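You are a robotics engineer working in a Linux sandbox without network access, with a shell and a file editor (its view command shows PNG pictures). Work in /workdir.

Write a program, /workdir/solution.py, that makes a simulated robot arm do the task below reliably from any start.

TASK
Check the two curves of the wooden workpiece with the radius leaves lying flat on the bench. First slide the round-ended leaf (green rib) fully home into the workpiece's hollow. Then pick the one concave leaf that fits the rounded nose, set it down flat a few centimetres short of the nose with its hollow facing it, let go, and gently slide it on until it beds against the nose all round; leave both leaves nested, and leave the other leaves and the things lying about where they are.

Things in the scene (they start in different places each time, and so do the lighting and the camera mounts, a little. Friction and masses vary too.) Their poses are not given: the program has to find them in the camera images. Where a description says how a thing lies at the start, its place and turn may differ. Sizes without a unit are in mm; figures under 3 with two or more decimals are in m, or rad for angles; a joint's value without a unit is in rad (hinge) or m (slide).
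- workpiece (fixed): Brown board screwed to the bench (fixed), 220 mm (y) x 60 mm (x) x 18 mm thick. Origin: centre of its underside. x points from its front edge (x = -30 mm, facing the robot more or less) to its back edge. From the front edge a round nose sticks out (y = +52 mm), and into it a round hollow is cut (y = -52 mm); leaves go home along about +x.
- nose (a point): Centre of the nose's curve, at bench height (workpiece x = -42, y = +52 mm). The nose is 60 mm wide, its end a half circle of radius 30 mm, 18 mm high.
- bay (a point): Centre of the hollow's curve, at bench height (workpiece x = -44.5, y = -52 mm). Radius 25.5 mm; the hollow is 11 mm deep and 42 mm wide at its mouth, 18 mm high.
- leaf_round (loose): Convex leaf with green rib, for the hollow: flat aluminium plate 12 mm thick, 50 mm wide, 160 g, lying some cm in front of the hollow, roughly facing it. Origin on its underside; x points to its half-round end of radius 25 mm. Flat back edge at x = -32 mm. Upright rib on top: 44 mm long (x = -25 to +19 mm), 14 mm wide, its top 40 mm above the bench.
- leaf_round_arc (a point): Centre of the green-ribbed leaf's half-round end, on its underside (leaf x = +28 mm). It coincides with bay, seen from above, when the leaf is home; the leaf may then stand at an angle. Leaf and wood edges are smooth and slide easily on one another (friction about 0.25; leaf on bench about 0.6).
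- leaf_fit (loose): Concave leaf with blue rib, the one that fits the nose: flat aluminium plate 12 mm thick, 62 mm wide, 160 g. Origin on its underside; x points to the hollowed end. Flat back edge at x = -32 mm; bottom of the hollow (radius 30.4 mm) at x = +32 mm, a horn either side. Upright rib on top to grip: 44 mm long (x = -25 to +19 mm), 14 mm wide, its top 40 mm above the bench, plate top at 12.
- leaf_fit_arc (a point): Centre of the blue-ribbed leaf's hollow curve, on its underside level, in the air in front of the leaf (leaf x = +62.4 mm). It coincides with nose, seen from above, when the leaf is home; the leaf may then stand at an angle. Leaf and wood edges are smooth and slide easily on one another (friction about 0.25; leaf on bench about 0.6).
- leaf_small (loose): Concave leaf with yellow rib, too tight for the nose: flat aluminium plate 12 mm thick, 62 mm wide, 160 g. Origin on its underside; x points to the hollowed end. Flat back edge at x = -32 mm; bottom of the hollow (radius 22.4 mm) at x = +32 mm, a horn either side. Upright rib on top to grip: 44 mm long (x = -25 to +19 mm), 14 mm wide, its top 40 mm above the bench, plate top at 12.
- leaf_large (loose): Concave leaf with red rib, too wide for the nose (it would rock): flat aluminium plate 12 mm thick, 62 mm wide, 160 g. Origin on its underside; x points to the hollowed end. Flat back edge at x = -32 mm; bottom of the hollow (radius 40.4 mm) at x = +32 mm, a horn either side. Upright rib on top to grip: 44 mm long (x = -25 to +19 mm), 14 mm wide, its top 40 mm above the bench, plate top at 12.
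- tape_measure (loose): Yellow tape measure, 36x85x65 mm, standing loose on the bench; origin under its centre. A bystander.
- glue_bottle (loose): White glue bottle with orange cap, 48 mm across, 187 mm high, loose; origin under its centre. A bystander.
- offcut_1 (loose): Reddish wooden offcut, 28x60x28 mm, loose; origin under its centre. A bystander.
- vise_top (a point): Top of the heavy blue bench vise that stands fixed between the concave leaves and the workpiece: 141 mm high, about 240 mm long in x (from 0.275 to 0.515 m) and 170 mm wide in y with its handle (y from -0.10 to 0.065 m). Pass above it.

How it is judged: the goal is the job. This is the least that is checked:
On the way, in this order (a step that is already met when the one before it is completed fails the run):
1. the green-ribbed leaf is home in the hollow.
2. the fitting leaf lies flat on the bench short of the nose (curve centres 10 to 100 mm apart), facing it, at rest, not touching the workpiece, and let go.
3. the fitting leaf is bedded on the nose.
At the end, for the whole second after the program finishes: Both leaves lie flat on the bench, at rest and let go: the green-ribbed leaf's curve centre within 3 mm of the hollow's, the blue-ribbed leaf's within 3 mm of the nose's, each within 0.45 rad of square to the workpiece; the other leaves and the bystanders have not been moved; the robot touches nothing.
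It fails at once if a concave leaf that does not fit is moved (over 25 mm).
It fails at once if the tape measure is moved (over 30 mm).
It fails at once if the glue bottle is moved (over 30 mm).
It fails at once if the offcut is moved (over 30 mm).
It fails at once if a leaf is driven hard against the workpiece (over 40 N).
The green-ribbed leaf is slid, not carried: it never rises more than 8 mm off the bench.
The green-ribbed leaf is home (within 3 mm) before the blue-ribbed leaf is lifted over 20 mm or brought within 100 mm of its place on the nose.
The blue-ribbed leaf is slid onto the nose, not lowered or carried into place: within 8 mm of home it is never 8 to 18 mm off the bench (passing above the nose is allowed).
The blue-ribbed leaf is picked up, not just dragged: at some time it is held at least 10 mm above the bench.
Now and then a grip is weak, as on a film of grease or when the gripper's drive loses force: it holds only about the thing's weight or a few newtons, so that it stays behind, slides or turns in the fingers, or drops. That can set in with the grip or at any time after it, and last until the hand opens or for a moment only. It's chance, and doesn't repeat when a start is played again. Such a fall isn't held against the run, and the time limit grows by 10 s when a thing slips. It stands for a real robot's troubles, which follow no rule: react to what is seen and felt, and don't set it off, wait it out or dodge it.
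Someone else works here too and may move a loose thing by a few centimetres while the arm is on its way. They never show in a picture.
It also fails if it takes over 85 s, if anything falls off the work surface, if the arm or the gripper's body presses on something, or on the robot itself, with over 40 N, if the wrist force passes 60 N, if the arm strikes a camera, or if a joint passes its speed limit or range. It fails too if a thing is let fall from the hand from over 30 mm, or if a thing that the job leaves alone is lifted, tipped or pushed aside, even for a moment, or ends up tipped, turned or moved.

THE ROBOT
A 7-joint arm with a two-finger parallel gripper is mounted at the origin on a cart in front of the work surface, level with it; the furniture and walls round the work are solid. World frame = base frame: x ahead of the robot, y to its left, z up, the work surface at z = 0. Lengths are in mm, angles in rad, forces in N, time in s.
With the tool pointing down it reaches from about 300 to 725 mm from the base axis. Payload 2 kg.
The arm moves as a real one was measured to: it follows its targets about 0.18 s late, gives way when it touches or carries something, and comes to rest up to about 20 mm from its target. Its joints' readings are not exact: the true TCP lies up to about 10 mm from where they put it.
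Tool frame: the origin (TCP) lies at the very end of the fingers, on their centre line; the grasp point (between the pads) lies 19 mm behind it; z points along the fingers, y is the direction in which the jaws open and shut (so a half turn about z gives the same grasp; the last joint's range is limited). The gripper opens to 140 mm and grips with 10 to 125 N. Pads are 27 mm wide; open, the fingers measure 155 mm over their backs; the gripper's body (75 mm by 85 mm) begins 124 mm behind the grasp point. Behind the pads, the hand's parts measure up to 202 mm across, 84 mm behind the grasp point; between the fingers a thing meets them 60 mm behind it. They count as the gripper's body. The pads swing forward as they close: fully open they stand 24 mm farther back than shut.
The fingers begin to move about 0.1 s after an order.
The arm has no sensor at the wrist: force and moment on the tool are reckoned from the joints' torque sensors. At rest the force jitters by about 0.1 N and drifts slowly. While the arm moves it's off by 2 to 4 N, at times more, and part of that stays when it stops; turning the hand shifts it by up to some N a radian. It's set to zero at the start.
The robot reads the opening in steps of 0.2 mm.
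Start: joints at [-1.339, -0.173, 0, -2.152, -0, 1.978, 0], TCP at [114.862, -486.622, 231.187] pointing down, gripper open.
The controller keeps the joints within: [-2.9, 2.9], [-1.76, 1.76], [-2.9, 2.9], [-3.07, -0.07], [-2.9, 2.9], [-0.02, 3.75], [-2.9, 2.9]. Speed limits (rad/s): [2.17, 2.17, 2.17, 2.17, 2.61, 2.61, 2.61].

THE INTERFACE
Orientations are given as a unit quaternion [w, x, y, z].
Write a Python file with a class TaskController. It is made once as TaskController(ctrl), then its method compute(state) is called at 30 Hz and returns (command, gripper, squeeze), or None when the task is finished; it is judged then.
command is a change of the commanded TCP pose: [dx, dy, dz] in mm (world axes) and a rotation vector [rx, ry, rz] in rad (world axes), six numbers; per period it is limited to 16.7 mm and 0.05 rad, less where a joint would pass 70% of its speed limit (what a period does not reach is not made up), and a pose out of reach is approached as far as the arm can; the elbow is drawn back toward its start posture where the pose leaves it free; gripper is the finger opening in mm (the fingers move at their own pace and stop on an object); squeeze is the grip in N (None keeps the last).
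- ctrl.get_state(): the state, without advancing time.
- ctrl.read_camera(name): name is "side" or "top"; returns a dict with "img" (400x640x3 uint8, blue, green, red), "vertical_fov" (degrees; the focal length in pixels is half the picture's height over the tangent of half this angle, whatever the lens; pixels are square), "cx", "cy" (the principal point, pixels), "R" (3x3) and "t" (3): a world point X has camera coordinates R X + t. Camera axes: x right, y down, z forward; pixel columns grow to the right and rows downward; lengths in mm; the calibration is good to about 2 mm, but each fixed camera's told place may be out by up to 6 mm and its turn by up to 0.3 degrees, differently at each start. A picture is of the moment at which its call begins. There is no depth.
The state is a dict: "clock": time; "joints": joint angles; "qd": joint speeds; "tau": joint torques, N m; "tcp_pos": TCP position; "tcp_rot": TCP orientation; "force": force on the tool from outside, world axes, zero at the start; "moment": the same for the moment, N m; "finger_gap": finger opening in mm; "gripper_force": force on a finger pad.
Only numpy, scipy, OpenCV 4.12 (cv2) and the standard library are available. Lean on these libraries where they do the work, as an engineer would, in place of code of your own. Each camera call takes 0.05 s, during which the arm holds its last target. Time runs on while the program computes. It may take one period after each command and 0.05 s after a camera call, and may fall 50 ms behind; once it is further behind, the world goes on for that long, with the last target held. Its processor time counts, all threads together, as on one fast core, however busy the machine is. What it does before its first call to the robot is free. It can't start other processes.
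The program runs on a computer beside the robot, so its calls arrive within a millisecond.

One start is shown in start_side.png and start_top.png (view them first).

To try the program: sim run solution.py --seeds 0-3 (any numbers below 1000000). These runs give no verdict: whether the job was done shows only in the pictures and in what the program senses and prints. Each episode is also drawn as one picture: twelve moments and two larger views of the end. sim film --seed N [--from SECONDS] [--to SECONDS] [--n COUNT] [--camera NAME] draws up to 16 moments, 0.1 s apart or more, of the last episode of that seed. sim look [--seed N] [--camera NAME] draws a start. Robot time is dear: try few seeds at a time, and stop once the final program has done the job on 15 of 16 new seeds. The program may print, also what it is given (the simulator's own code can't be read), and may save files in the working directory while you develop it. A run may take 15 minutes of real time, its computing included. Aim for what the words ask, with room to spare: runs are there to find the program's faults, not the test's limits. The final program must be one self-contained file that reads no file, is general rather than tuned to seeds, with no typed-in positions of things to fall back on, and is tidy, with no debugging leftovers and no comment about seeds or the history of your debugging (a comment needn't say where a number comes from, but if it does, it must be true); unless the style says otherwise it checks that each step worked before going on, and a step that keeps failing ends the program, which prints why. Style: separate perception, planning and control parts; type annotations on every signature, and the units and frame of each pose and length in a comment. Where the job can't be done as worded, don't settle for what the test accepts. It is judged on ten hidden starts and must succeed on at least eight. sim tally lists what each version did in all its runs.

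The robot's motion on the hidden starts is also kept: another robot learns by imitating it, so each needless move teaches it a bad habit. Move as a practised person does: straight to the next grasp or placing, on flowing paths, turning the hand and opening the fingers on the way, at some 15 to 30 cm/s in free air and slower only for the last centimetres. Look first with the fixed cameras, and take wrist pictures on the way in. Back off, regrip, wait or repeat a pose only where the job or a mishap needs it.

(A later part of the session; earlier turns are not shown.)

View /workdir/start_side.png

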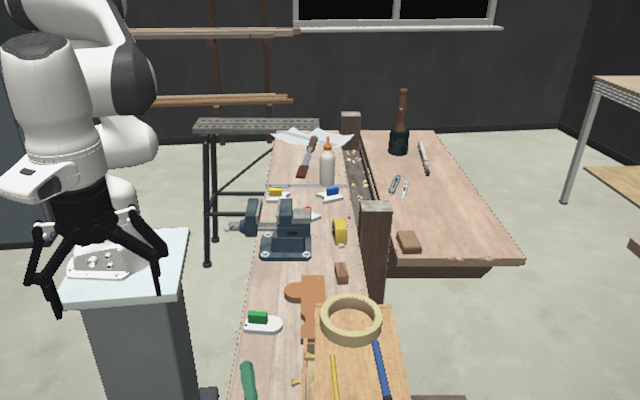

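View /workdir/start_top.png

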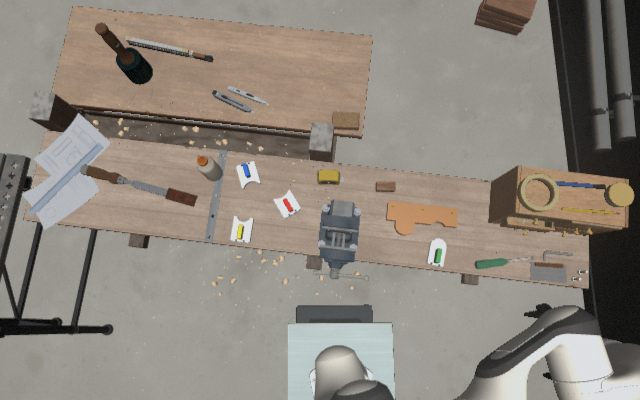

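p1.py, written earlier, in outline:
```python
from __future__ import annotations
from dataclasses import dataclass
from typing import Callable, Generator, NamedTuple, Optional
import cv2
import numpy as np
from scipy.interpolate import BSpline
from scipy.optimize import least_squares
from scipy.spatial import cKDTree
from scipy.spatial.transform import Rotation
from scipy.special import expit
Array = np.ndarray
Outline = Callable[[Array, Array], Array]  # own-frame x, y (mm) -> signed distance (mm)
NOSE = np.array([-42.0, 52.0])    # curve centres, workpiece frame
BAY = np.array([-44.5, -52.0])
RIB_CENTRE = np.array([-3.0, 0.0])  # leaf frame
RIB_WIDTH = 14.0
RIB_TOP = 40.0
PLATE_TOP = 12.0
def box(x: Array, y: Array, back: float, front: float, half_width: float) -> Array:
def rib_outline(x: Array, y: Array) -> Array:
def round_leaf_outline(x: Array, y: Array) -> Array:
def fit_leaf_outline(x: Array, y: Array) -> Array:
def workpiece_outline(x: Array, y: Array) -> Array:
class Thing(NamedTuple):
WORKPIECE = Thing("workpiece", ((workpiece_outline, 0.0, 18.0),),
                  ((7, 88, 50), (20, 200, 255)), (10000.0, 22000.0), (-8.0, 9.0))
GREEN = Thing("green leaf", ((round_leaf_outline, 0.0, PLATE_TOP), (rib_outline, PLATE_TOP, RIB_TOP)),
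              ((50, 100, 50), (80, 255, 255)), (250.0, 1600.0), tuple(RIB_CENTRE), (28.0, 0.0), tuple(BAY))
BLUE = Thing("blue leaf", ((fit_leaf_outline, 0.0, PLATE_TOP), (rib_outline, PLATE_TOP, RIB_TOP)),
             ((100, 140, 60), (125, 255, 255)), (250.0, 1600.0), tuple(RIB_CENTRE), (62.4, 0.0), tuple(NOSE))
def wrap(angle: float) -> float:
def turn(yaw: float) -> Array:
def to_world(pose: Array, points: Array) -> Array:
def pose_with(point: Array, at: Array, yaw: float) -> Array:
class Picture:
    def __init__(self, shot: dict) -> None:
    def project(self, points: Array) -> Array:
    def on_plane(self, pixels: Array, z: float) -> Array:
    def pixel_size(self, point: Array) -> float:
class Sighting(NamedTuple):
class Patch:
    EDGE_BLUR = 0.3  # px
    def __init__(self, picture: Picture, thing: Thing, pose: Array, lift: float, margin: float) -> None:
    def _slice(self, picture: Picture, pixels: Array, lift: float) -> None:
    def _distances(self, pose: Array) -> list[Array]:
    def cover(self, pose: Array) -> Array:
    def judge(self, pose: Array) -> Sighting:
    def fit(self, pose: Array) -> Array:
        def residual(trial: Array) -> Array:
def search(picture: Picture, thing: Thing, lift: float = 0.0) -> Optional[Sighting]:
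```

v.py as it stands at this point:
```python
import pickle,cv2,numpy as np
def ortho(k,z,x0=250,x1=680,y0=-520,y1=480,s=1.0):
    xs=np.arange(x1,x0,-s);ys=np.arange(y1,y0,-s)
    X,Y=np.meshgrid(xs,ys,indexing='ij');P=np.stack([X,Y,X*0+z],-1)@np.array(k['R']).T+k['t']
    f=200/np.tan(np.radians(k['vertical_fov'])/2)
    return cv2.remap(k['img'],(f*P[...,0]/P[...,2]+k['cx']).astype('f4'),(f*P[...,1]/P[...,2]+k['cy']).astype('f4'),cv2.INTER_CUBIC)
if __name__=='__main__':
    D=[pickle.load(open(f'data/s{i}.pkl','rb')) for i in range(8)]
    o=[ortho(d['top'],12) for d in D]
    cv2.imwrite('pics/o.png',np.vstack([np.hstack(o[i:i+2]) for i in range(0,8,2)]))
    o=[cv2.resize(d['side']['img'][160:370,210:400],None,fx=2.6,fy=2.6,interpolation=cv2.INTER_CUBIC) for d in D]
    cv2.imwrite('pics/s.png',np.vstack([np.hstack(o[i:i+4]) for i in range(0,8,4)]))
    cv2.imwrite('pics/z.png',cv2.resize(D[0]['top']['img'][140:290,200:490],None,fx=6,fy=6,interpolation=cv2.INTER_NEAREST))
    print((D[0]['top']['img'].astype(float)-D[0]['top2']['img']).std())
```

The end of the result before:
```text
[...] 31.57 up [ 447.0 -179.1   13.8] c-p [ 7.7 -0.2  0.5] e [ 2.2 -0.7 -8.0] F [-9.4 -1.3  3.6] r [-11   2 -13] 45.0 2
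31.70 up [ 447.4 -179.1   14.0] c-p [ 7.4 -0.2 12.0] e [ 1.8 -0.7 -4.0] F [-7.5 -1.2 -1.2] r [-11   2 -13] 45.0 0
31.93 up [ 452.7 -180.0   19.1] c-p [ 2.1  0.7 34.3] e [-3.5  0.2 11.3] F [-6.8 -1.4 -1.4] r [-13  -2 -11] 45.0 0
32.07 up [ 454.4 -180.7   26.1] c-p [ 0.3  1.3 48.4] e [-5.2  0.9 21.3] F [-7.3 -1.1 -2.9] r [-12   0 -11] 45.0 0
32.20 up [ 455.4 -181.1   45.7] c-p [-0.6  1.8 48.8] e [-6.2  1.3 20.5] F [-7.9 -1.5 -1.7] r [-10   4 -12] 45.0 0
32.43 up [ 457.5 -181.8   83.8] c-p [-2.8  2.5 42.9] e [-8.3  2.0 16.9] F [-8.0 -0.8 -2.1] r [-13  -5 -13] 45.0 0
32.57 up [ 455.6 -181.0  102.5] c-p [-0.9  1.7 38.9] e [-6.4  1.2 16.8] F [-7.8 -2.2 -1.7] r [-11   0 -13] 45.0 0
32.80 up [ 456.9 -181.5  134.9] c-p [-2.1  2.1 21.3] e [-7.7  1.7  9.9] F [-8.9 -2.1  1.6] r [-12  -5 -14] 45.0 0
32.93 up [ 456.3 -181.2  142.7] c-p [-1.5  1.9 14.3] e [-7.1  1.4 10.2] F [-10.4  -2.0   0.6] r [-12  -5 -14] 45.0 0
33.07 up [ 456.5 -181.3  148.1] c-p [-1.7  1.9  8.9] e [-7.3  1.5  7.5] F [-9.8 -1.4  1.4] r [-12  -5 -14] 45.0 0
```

```bash
cd /workdir; cat > v2.py <<'E'
import pickle,sys,cv2,numpy as np
L,I=pickle.load(open(sys.argv[1],'rb'));o=[]
print(len(I))
for i in [2,3,4,7,8,11,13,15,16,17,18,19,21,23,26,28,29,30,31,len(I)-1]:
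    tag,st,T,st2,S=I[i]
    a=np.hstack([T['img'][130:320,200:500],S['img'][170:360,200:370]]);a=cv2.resize(a,None,fx=1.4,fy=1.4,interpolation=cv2.INTER_CUBIC)
    cv2.putText(a,f"{i} {tag} {st['tcp_pos'].astype(int)}",(3,15),0,.5,(0,255,255),1);o.append(a)
o.append(o[0]*0)
cv2.imwrite('pics/o.png',np.vstack([np.hstack(o[i:i+3]) for i in range(0,21,3)]))
E
python3 v2.py data/e_a44c31.pkl
```

View /workdir/pics/o.png

View /workdir/pics/film_9_0.png

```text
37
```

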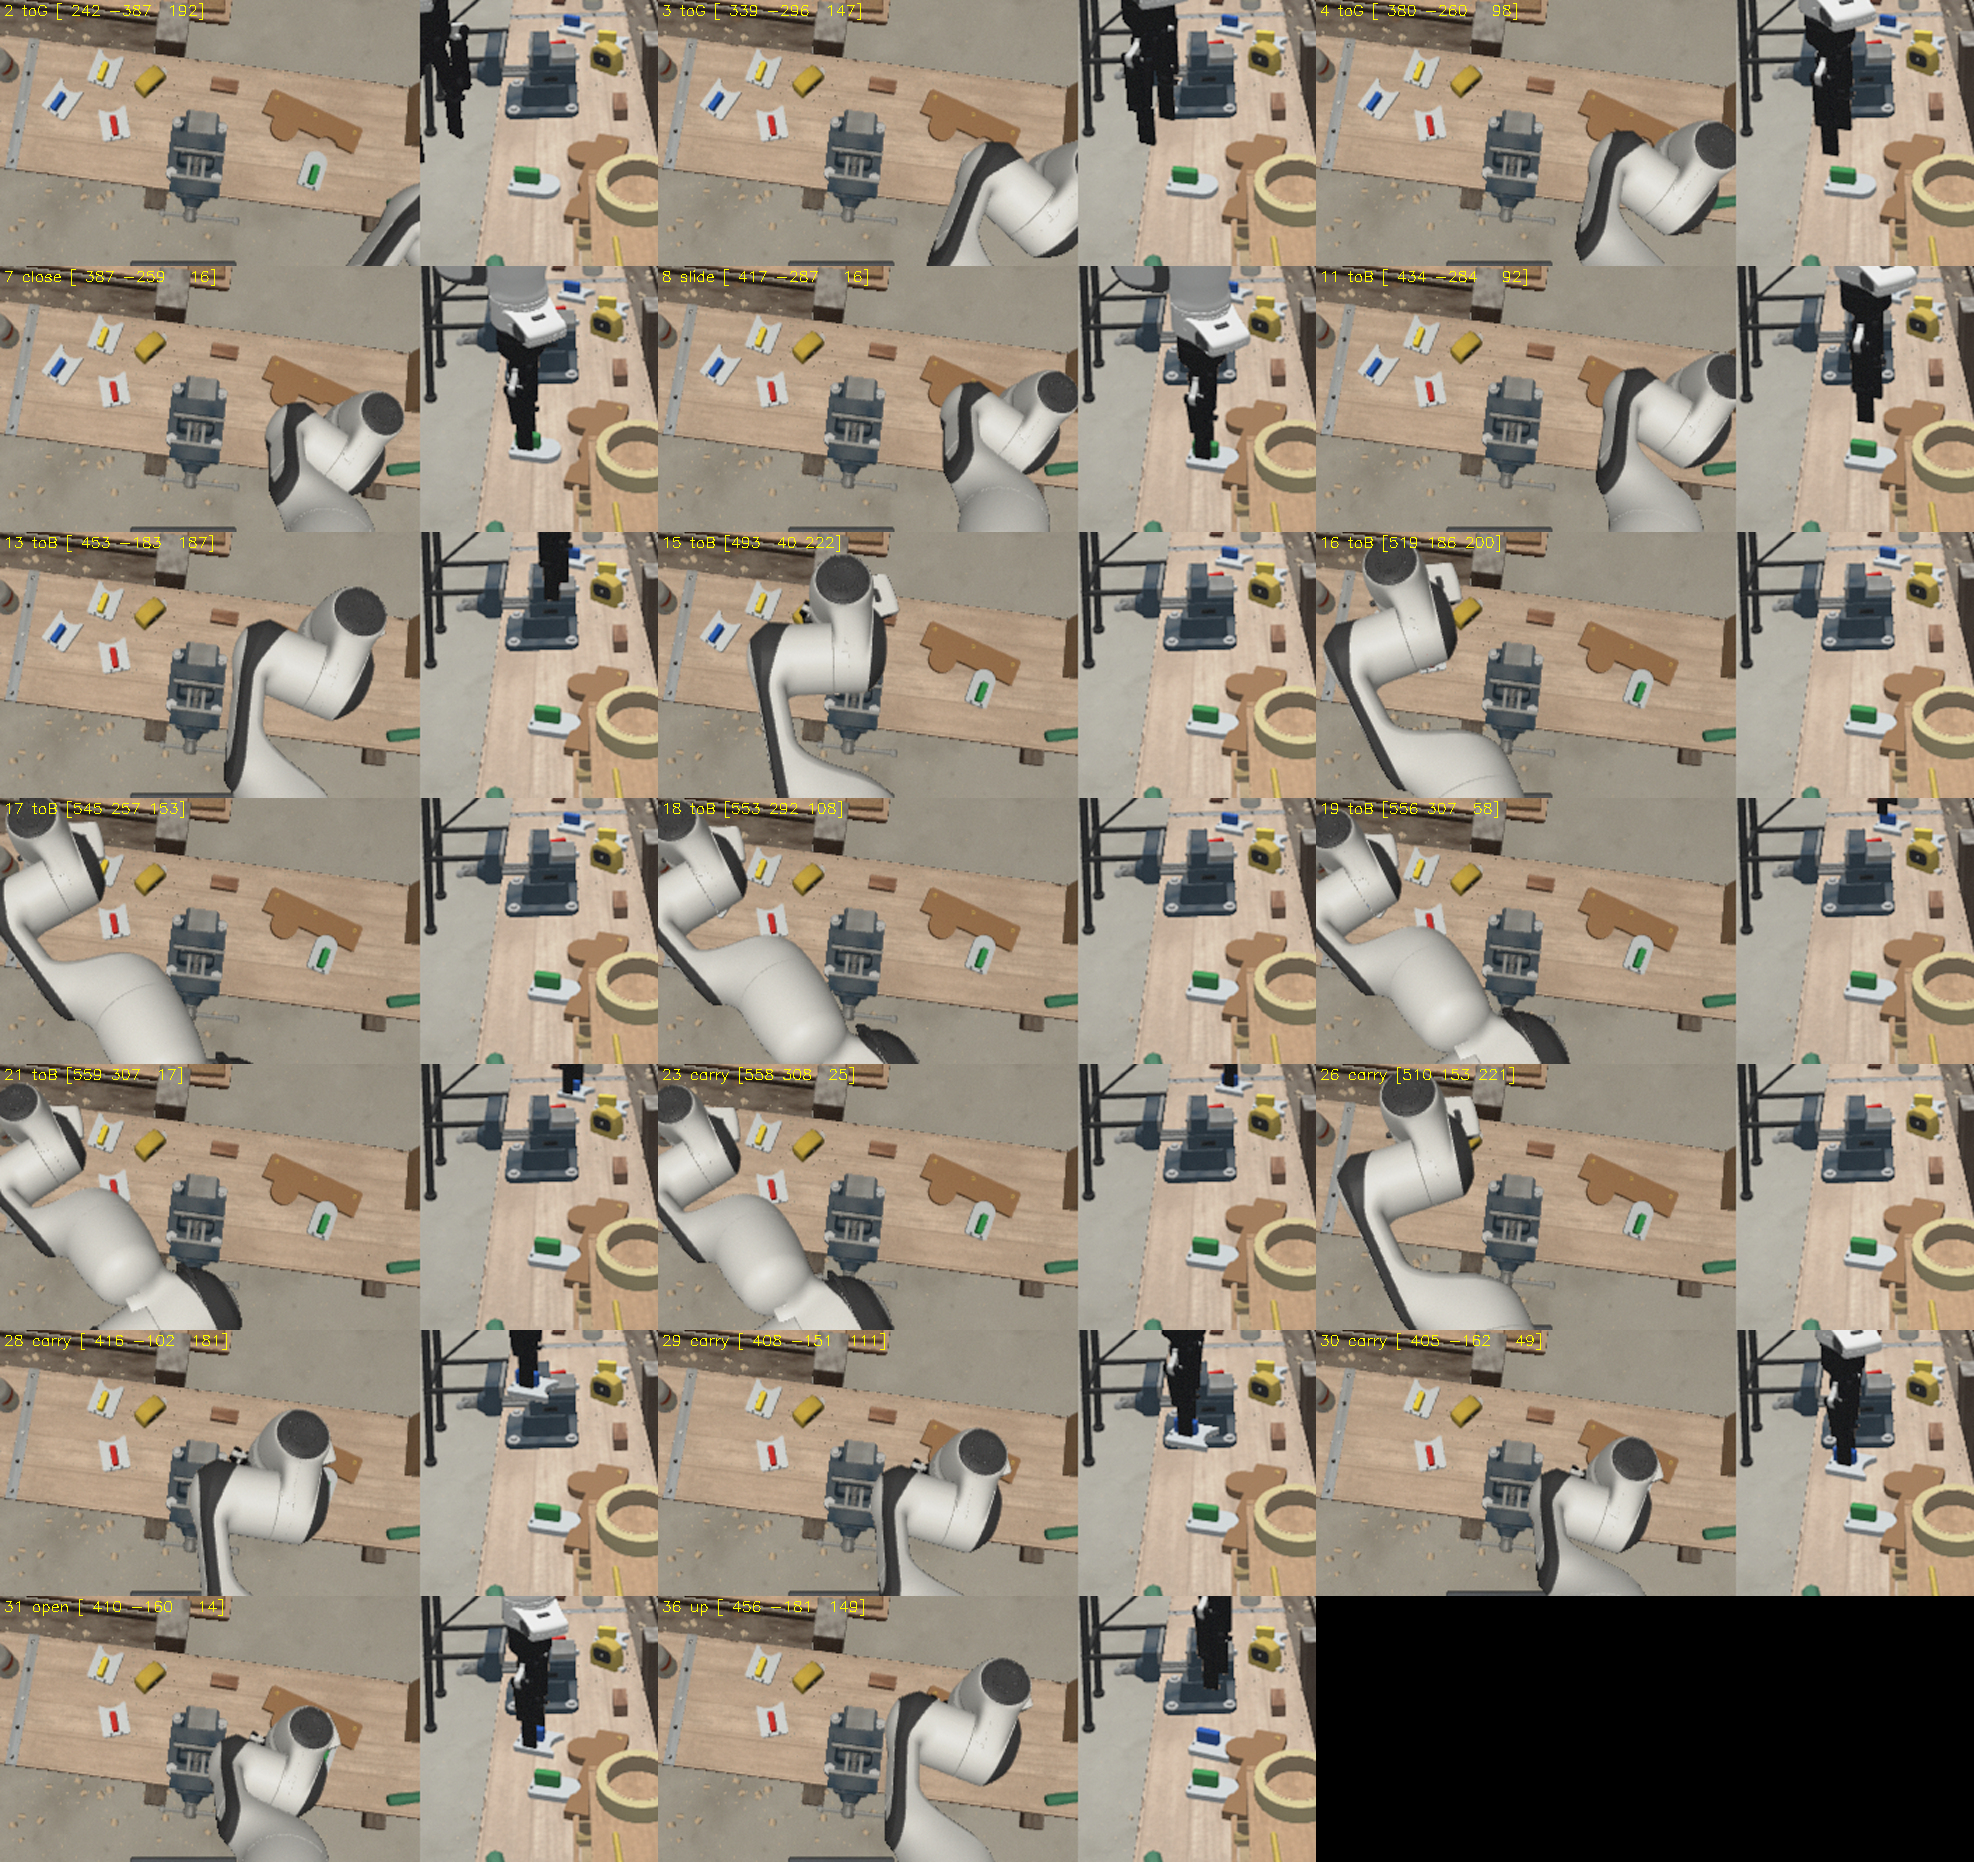

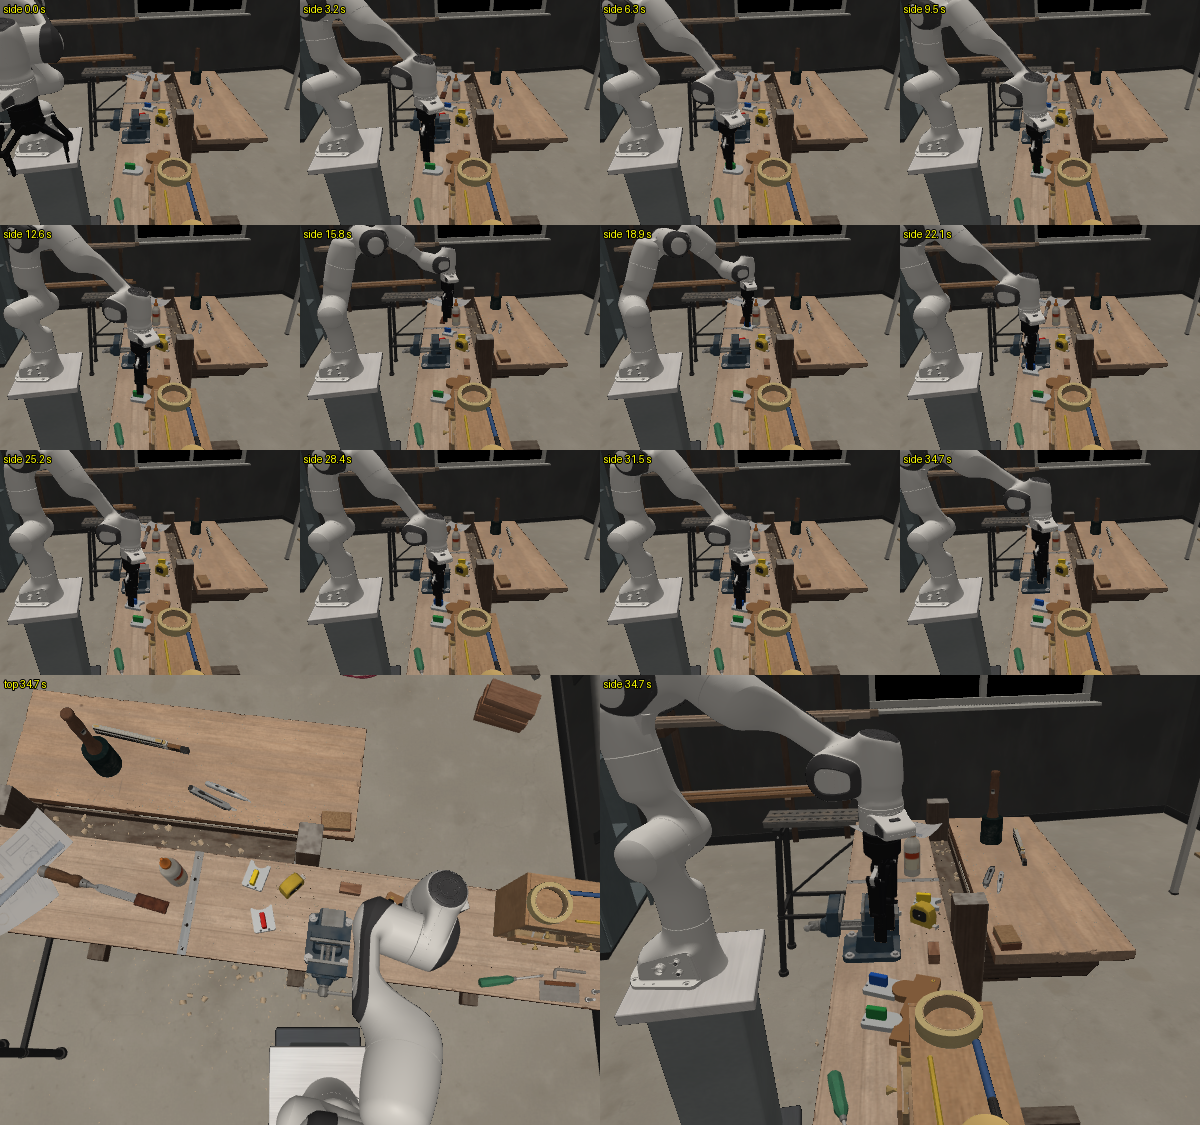

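```bash
cd /workdir; cat > id.py <<'E'
import pickle,sys,numpy as np
from scipy.spatial.transform import Rotation as R
np.set_printoptions(precision=4,suppress=True,linewidth=200)
DH=[(0,333,0),(0,0,-1),(0,316,1),(82.5,0,1),(-82.5,384,-1),(0,0,1),(88,0,1)]
def fk(q,tool):
    T=np.eye(4);o=[];z=[]
    for (a,d,al),t in zip(DH,q):
        A=np.eye(4);A[:3,:3]=R.from_euler('XZ',[al*np.pi/2,t]).as_matrix();A[:3,3]=[a,0,0]+A[:3,2]*d;T=T@A;o.append(T[:3,3]);z.append(T[:3,2])
    p=T[:3,3]+T[:3,2]*tool;z=np.array(z)
    return p,T[:3,:3],np.vstack([np.cross(z,p-np.array(o)).T,z.T])
if __name__=='__main__':
  L,I=pickle.load(open(sys.argv[1],'rb'))
  for k in (0,200,400):
    st=L[k][1];p,M,J=fk(st['joints'],0);print(M.T@(st['tcp_pos']-p),st['joints'])
  tool=(M.T@(st['tcp_pos']-p))[2]
  t=np.array([l[1]['clock'] for l in L]);q=np.array([l[1]['joints'] for l in L]);qd=np.array([l[1]['qd'] for l in L]);E=[]
  for tag,st,ref,cmd,old,re in L:
    J=fk(st['joints'],tool)[2];E.append(np.linalg.solve(np.vstack([J,np.eye(7)[2]]),np.r_[cmd-st['tcp_pos'],-re,-st['joints'][2]]))
  E=np.array(E);free=np.array([l[0] in('toG','toB','carry','down','up','int') for l in L]);qdd=np.gradient(qd,t,axis=0)
  ok=np.r_[True,np.diff(t)<.04];ok=ok&np.roll(ok,1)&np.roll(ok,2)
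  for j in range(7):
    m=free&ok&(abs(qd[:,j])>.008);A=np.c_[qd[m,j],np.sign(qd[m,j]),qdd[m,j],np.ones(m.sum())];c=np.linalg.lstsq(A,E[m,j])[0]
    print(j+1,m.sum(),c,(A@c-E[m,j]).std(),'range',q[:,j].min(),q[:,j].max())
E
python3 id.py data/e_a44c31.pkl
cat > t3.py <<'E'
import os;os.environ['OPENBLAS_NUM_THREADS']='1'
import pickle,sys
from p1 import *
np.set_printoptions(precision=2,suppress=True,linewidth=250)
L,I=pickle.load(open(sys.argv[1],'rb'))
W=search(Picture(I[0][2]),WORKPIECE).pose
for tag,st,T,st2,S in I:
    o=[]
    for th in(GREEN,BLUE):
        for k in(T,S):
            s=search(Picture(k),th,st2['tcp_pos'][2]-16 if tag=='carry' and th is BLUE else 0)
            o.append('-' if s is None else '%s %.2f m%.2f v%.2f'%(to_world(s.pose,th.arc)-to_world(W,th.seat),s.pose[2],s.match,s.visible))
    print(tag,st2['tcp_pos'].round(),*o,sep=' | ')
E
python3 t3.py data/e_a44c31.pkl
```

```text
[ -0.     -0.    350.866] [-1.339  -0.1737  0.     -2.1556 -0.      1.9783  0.    ]
[  0.     -0.    350.866] [-0.6556  0.1015  0.0568 -2.442   0.0091  2.5485 -0.2404]
[ -0.     -0.    350.866] [-0.1201 -0.026   0.4523 -2.0534  0.      2.0349  0.8486]
1 259 [ 0.6253  0.1489 -0.0043  0.0009] 0.10924034608211088 range -1.3390320117140428 0.37578175450690926
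2 246 [ 0.2178  0.0163  0.0382 -0.0149] 0.0196921763179913 range -0.3564428576694968 0.4967892395937556
3 254 [-0.9034  0.0822  0.1165 -0.1142] 0.16277221522927798 range -0.3213168563515828 0.4585295719855879
4 224 [ 0.2883  0.0044  0.0275 -0.0055] 0.01975549361399458 range -2.5904217753042276 -1.844768558629517
5 169 [0.0269 0.0177 0.0286 0.0234] 0.06685378085116261 range -0.1598444077330189 0.056955478301737035
6 239 [ 0.199   0.015   0.0134 -0.001 ] 0.011938477480999578 range 1.970115598817185 2.595832407996873
7 158 [ 0.2796  0.0019  0.0191 -0.0222] 0.05343806914537305 range -0.24040566702105834 1.1762494443139218
 | [ 114. -485.  229.] | [-30.89  24.91] -0.36 m0.96 v1.00 | [-35.97  25.8 ] -0.38 m0.93 v1.00 | [113.74 472.12] -0.59 m0.93 v1.00 | [ 61.57 541.86] 1.30 m0.42 v1.00
toG | [ 147. -463.  218.] | [-30.89  24.89] -0.36 m0.96 v1.00 | [-35.97  25.79] -0.38 m0.94 v1.00 | [113.75 472.15] -0.59 m0.93 v1.00 | [ 63.02 541.42] 1.25 m0.42 v1.00
toG | [ 257. -375.  188.] | [-30.89  24.91] -0.36 m0.96 v1.00 | [-36.    25.83] -0.38 m0.93 v1.00 | [113.74 472.14] -0.59 m0.94 v1.00 | [ 60.83 542.09] 1.31 m0.43 v1.00
toG | [ 347. -289.  142.] | - | [-35.99  25.83] -0.38 m0.93 v1.00 | [113.73 472.24] -0.59 m0.93 v1.00 | [ 62.3  541.51] 1.29 m0.43 v1.00
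toG | [ 382. -258.   94.] | [-115.3  -147.08] 1.44 m0.30 v0.79 | [-35.96  25.82] -0.38 m0.93 v1.00 | [113.74 472.23] -0.59 m0.93 v1.00 | [ 62.27 541.5 ] 1.26 m0.40 v1.00
int | [ 386. -258.   69.] | - | [-35.96  25.8 ] -0.38 m0.93 v0.99 | [113.73 472.11] -0.59 m0.94 v1.00 | [ 58.54 537.03] 1.43 m0.38 v1.00
down | [ 388. -259.   16.] | - | [-37.73  31.33] 0.28 m0.70 v0.78 | [113.74 472.15] -0.59 m0.93 v1.00 | [ 61.36 541.92] 1.30 m0.41 v1.00
close | [ 388. -259.   17.] | - | [-49.75  52.08] 1.55 m0.49 v0.83 | [113.76 472.14] -0.59 m0.93 v1.00 | [ 76.89 537.54] 1.10 m0.40 v1.00
slide | [ 418. -288.   17.] | - | [-17.95  24.37] 1.48 m0.49 v0.84 | [113.74 472.15] -0.59 m0.93 v1.00 | [ 75.15 531.55] 1.30 m0.26 v1.00
toB | [ 431. -294.   25.] | - | - | [113.75 472.13] -0.59 m0.93 v1.00 | -
toB | [ 436. -295.   46.] | - | [-1.95  7.58] 0.09 m0.68 v0.85 | [113.75 472.14] -0.59 m0.93 v1.00 | -
toB | [ 434. -282.  101.] | - | [-4.2   5.48] 0.29 m0.59 v1.00 | [113.74 472.14] -0.59 m0.93 v1.00 | -
toB | [ 439. -245.  151.] | - | [-4.17  5.43] 0.29 m0.59 v1.00 | [113.71 472.17] -0.59 m0.93 v1.00 | [ 65.35 532.18] 1.41 m0.38 v0.85
toB | [ 457. -169.  193.] | - | [-4.22  5.42] 0.29 m0.59 v1.00 | [113.74 472.13] -0.59 m0.93 v1.00 | [ 93.63 529.86] 0.91 m0.42 v0.81
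toB | [478. -67. 215.] | [ 0.26 -0.13] -0.40 m0.95 v1.00 | [-4.23  5.42] 0.29 m0.59 v1.00 | [113.74 472.12] -0.59 m0.93 v1.00 | [ 98.95 523.44] 0.68 m0.42 v1.00
toB | [497.  62. 222.] | [ 0.28 -0.14] -0.40 m0.95 v1.00 | [-4.2   5.48] 0.29 m0.59 v1.00 | [113.74 472.14] -0.59 m0.93 v1.00 | [ 61.85 541.76] 1.28 m0.42 v1.00
toB | [524. 202. 195.] | [ 0.27 -0.16] -0.40 m0.95 v1.00 | [-4.24  5.45] 0.29 m0.60 v1.00 | - | [ 60.57 542.24] 1.29 m0.41 v1.00
toB | [547. 264. 147.] | [ 0.27 -0.16] -0.40 m0.95 v1.00 | [-4.23  5.48] 0.29 m0.59 v1.00 | - | [ 62.8  541.44] 1.25 m0.41 v1.00
toB | [554. 296. 102.] | [ 0.31 -0.23] -0.40 m0.96 v1.00 | [-4.23  5.38] 0.28 m0.60 v1.00 | - | [ 60.98 542.24] 1.31 m0.41 v1.00
toB | [556. 308.  53.] | [ 0.27 -0.16] -0.40 m0.95 v1.00 | [-4.2   5.47] 0.28 m0.59 v1.00 | - | [ 60.9  542.26] 1.30 m0.41 v1.00
toB | [559. 309.  25.] | [ 0.24 -0.07] -0.40 m0.95 v1.00 | [-4.18  5.44] 0.29 m0.59 v1.00 | - | [ 93.76 530.21] 0.98 m0.35 v0.98
toB | [560. 307.  17.] | [ 0.21 -0.07] -0.40 m0.95 v1.00 | [-4.18  5.47] 0.29 m0.59 v1.00 | - | [ 95.66 529.93] 0.97 m0.32 v0.94
close | [559. 307.  17.] | [ 0.32 -0.19] -0.40 m0.96 v1.00 | [-4.24  5.46] 0.29 m0.59 v1.00 | - | -
carry | [559. 309.  29.] | [ 0.35 -0.1 ] -0.40 m0.96 v1.00 | [-4.22  5.46] 0.29 m0.60 v1.00 | - | [ 90.83 530.59] 1.07 m0.24 v0.94
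carry | [553. 296. 106.] | [ 0.26 -0.07] -0.40 m0.95 v1.00 | [-4.23  5.47] 0.29 m0.59 v1.00 | - | -
carry | [538. 250. 178.] | [ 0.29 -0.15] -0.40 m0.95 v1.00 | [-4.18  5.4 ] 0.28 m0.59 v1.00 | - | -
carry | [506. 139. 225.] | [ 0.35 -0.07] -0.40 m0.96 v1.00 | [-4.23  5.44] 0.29 m0.60 v1.00 | - | -
carry | [446. -16. 222.] | [ 0.35 -0.2 ] -0.40 m0.96 v1.00 | [-4.21  5.45] 0.29 m0.60 v1.00 | - | -
carry | [ 414. -110.  176.] | - | [-4.23  5.44] 0.29 m0.60 v1.00 | - | -
carry | [ 407. -156.  103.] | - | [-4.22  5.47] 0.29 m0.59 v1.00 | - | -
carry | [ 406. -162.   45.] | - | [-4.23  5.47] 0.29 m0.59 v1.00 | - | -
open | [ 411. -161.   14.] | - | [-4.21  5.48] 0.29 m0.59 v1.00 | - | [-67.84  88.7 ] 1.39 m0.46 v0.84
slide | [ 443. -178.   16.] | - | [-4.23  5.47] 0.29 m0.60 v1.00 | - | -
up | [ 451. -179.   16.] | - | [-4.21  5.38] 0.28 m0.60 v1.00 | - | -
up | [ 456. -181.   55.] | - | [-4.23  5.46] 0.29 m0.60 v1.00 | - | [-51.6   80.11] 1.33 m0.46 v0.97
up | [ 456. -181.  121.] | - | [-4.16  5.48] 0.29 m0.59 v1.00 | - | [-43.18  76.97] 1.24 m0.49 v1.00
up | [ 457. -181.  149.] | - | [-4.22  5.48] 0.29 m0.60 v1.00 | - | [-43.1   77.22] 1.24 m0.50 v1.00
```

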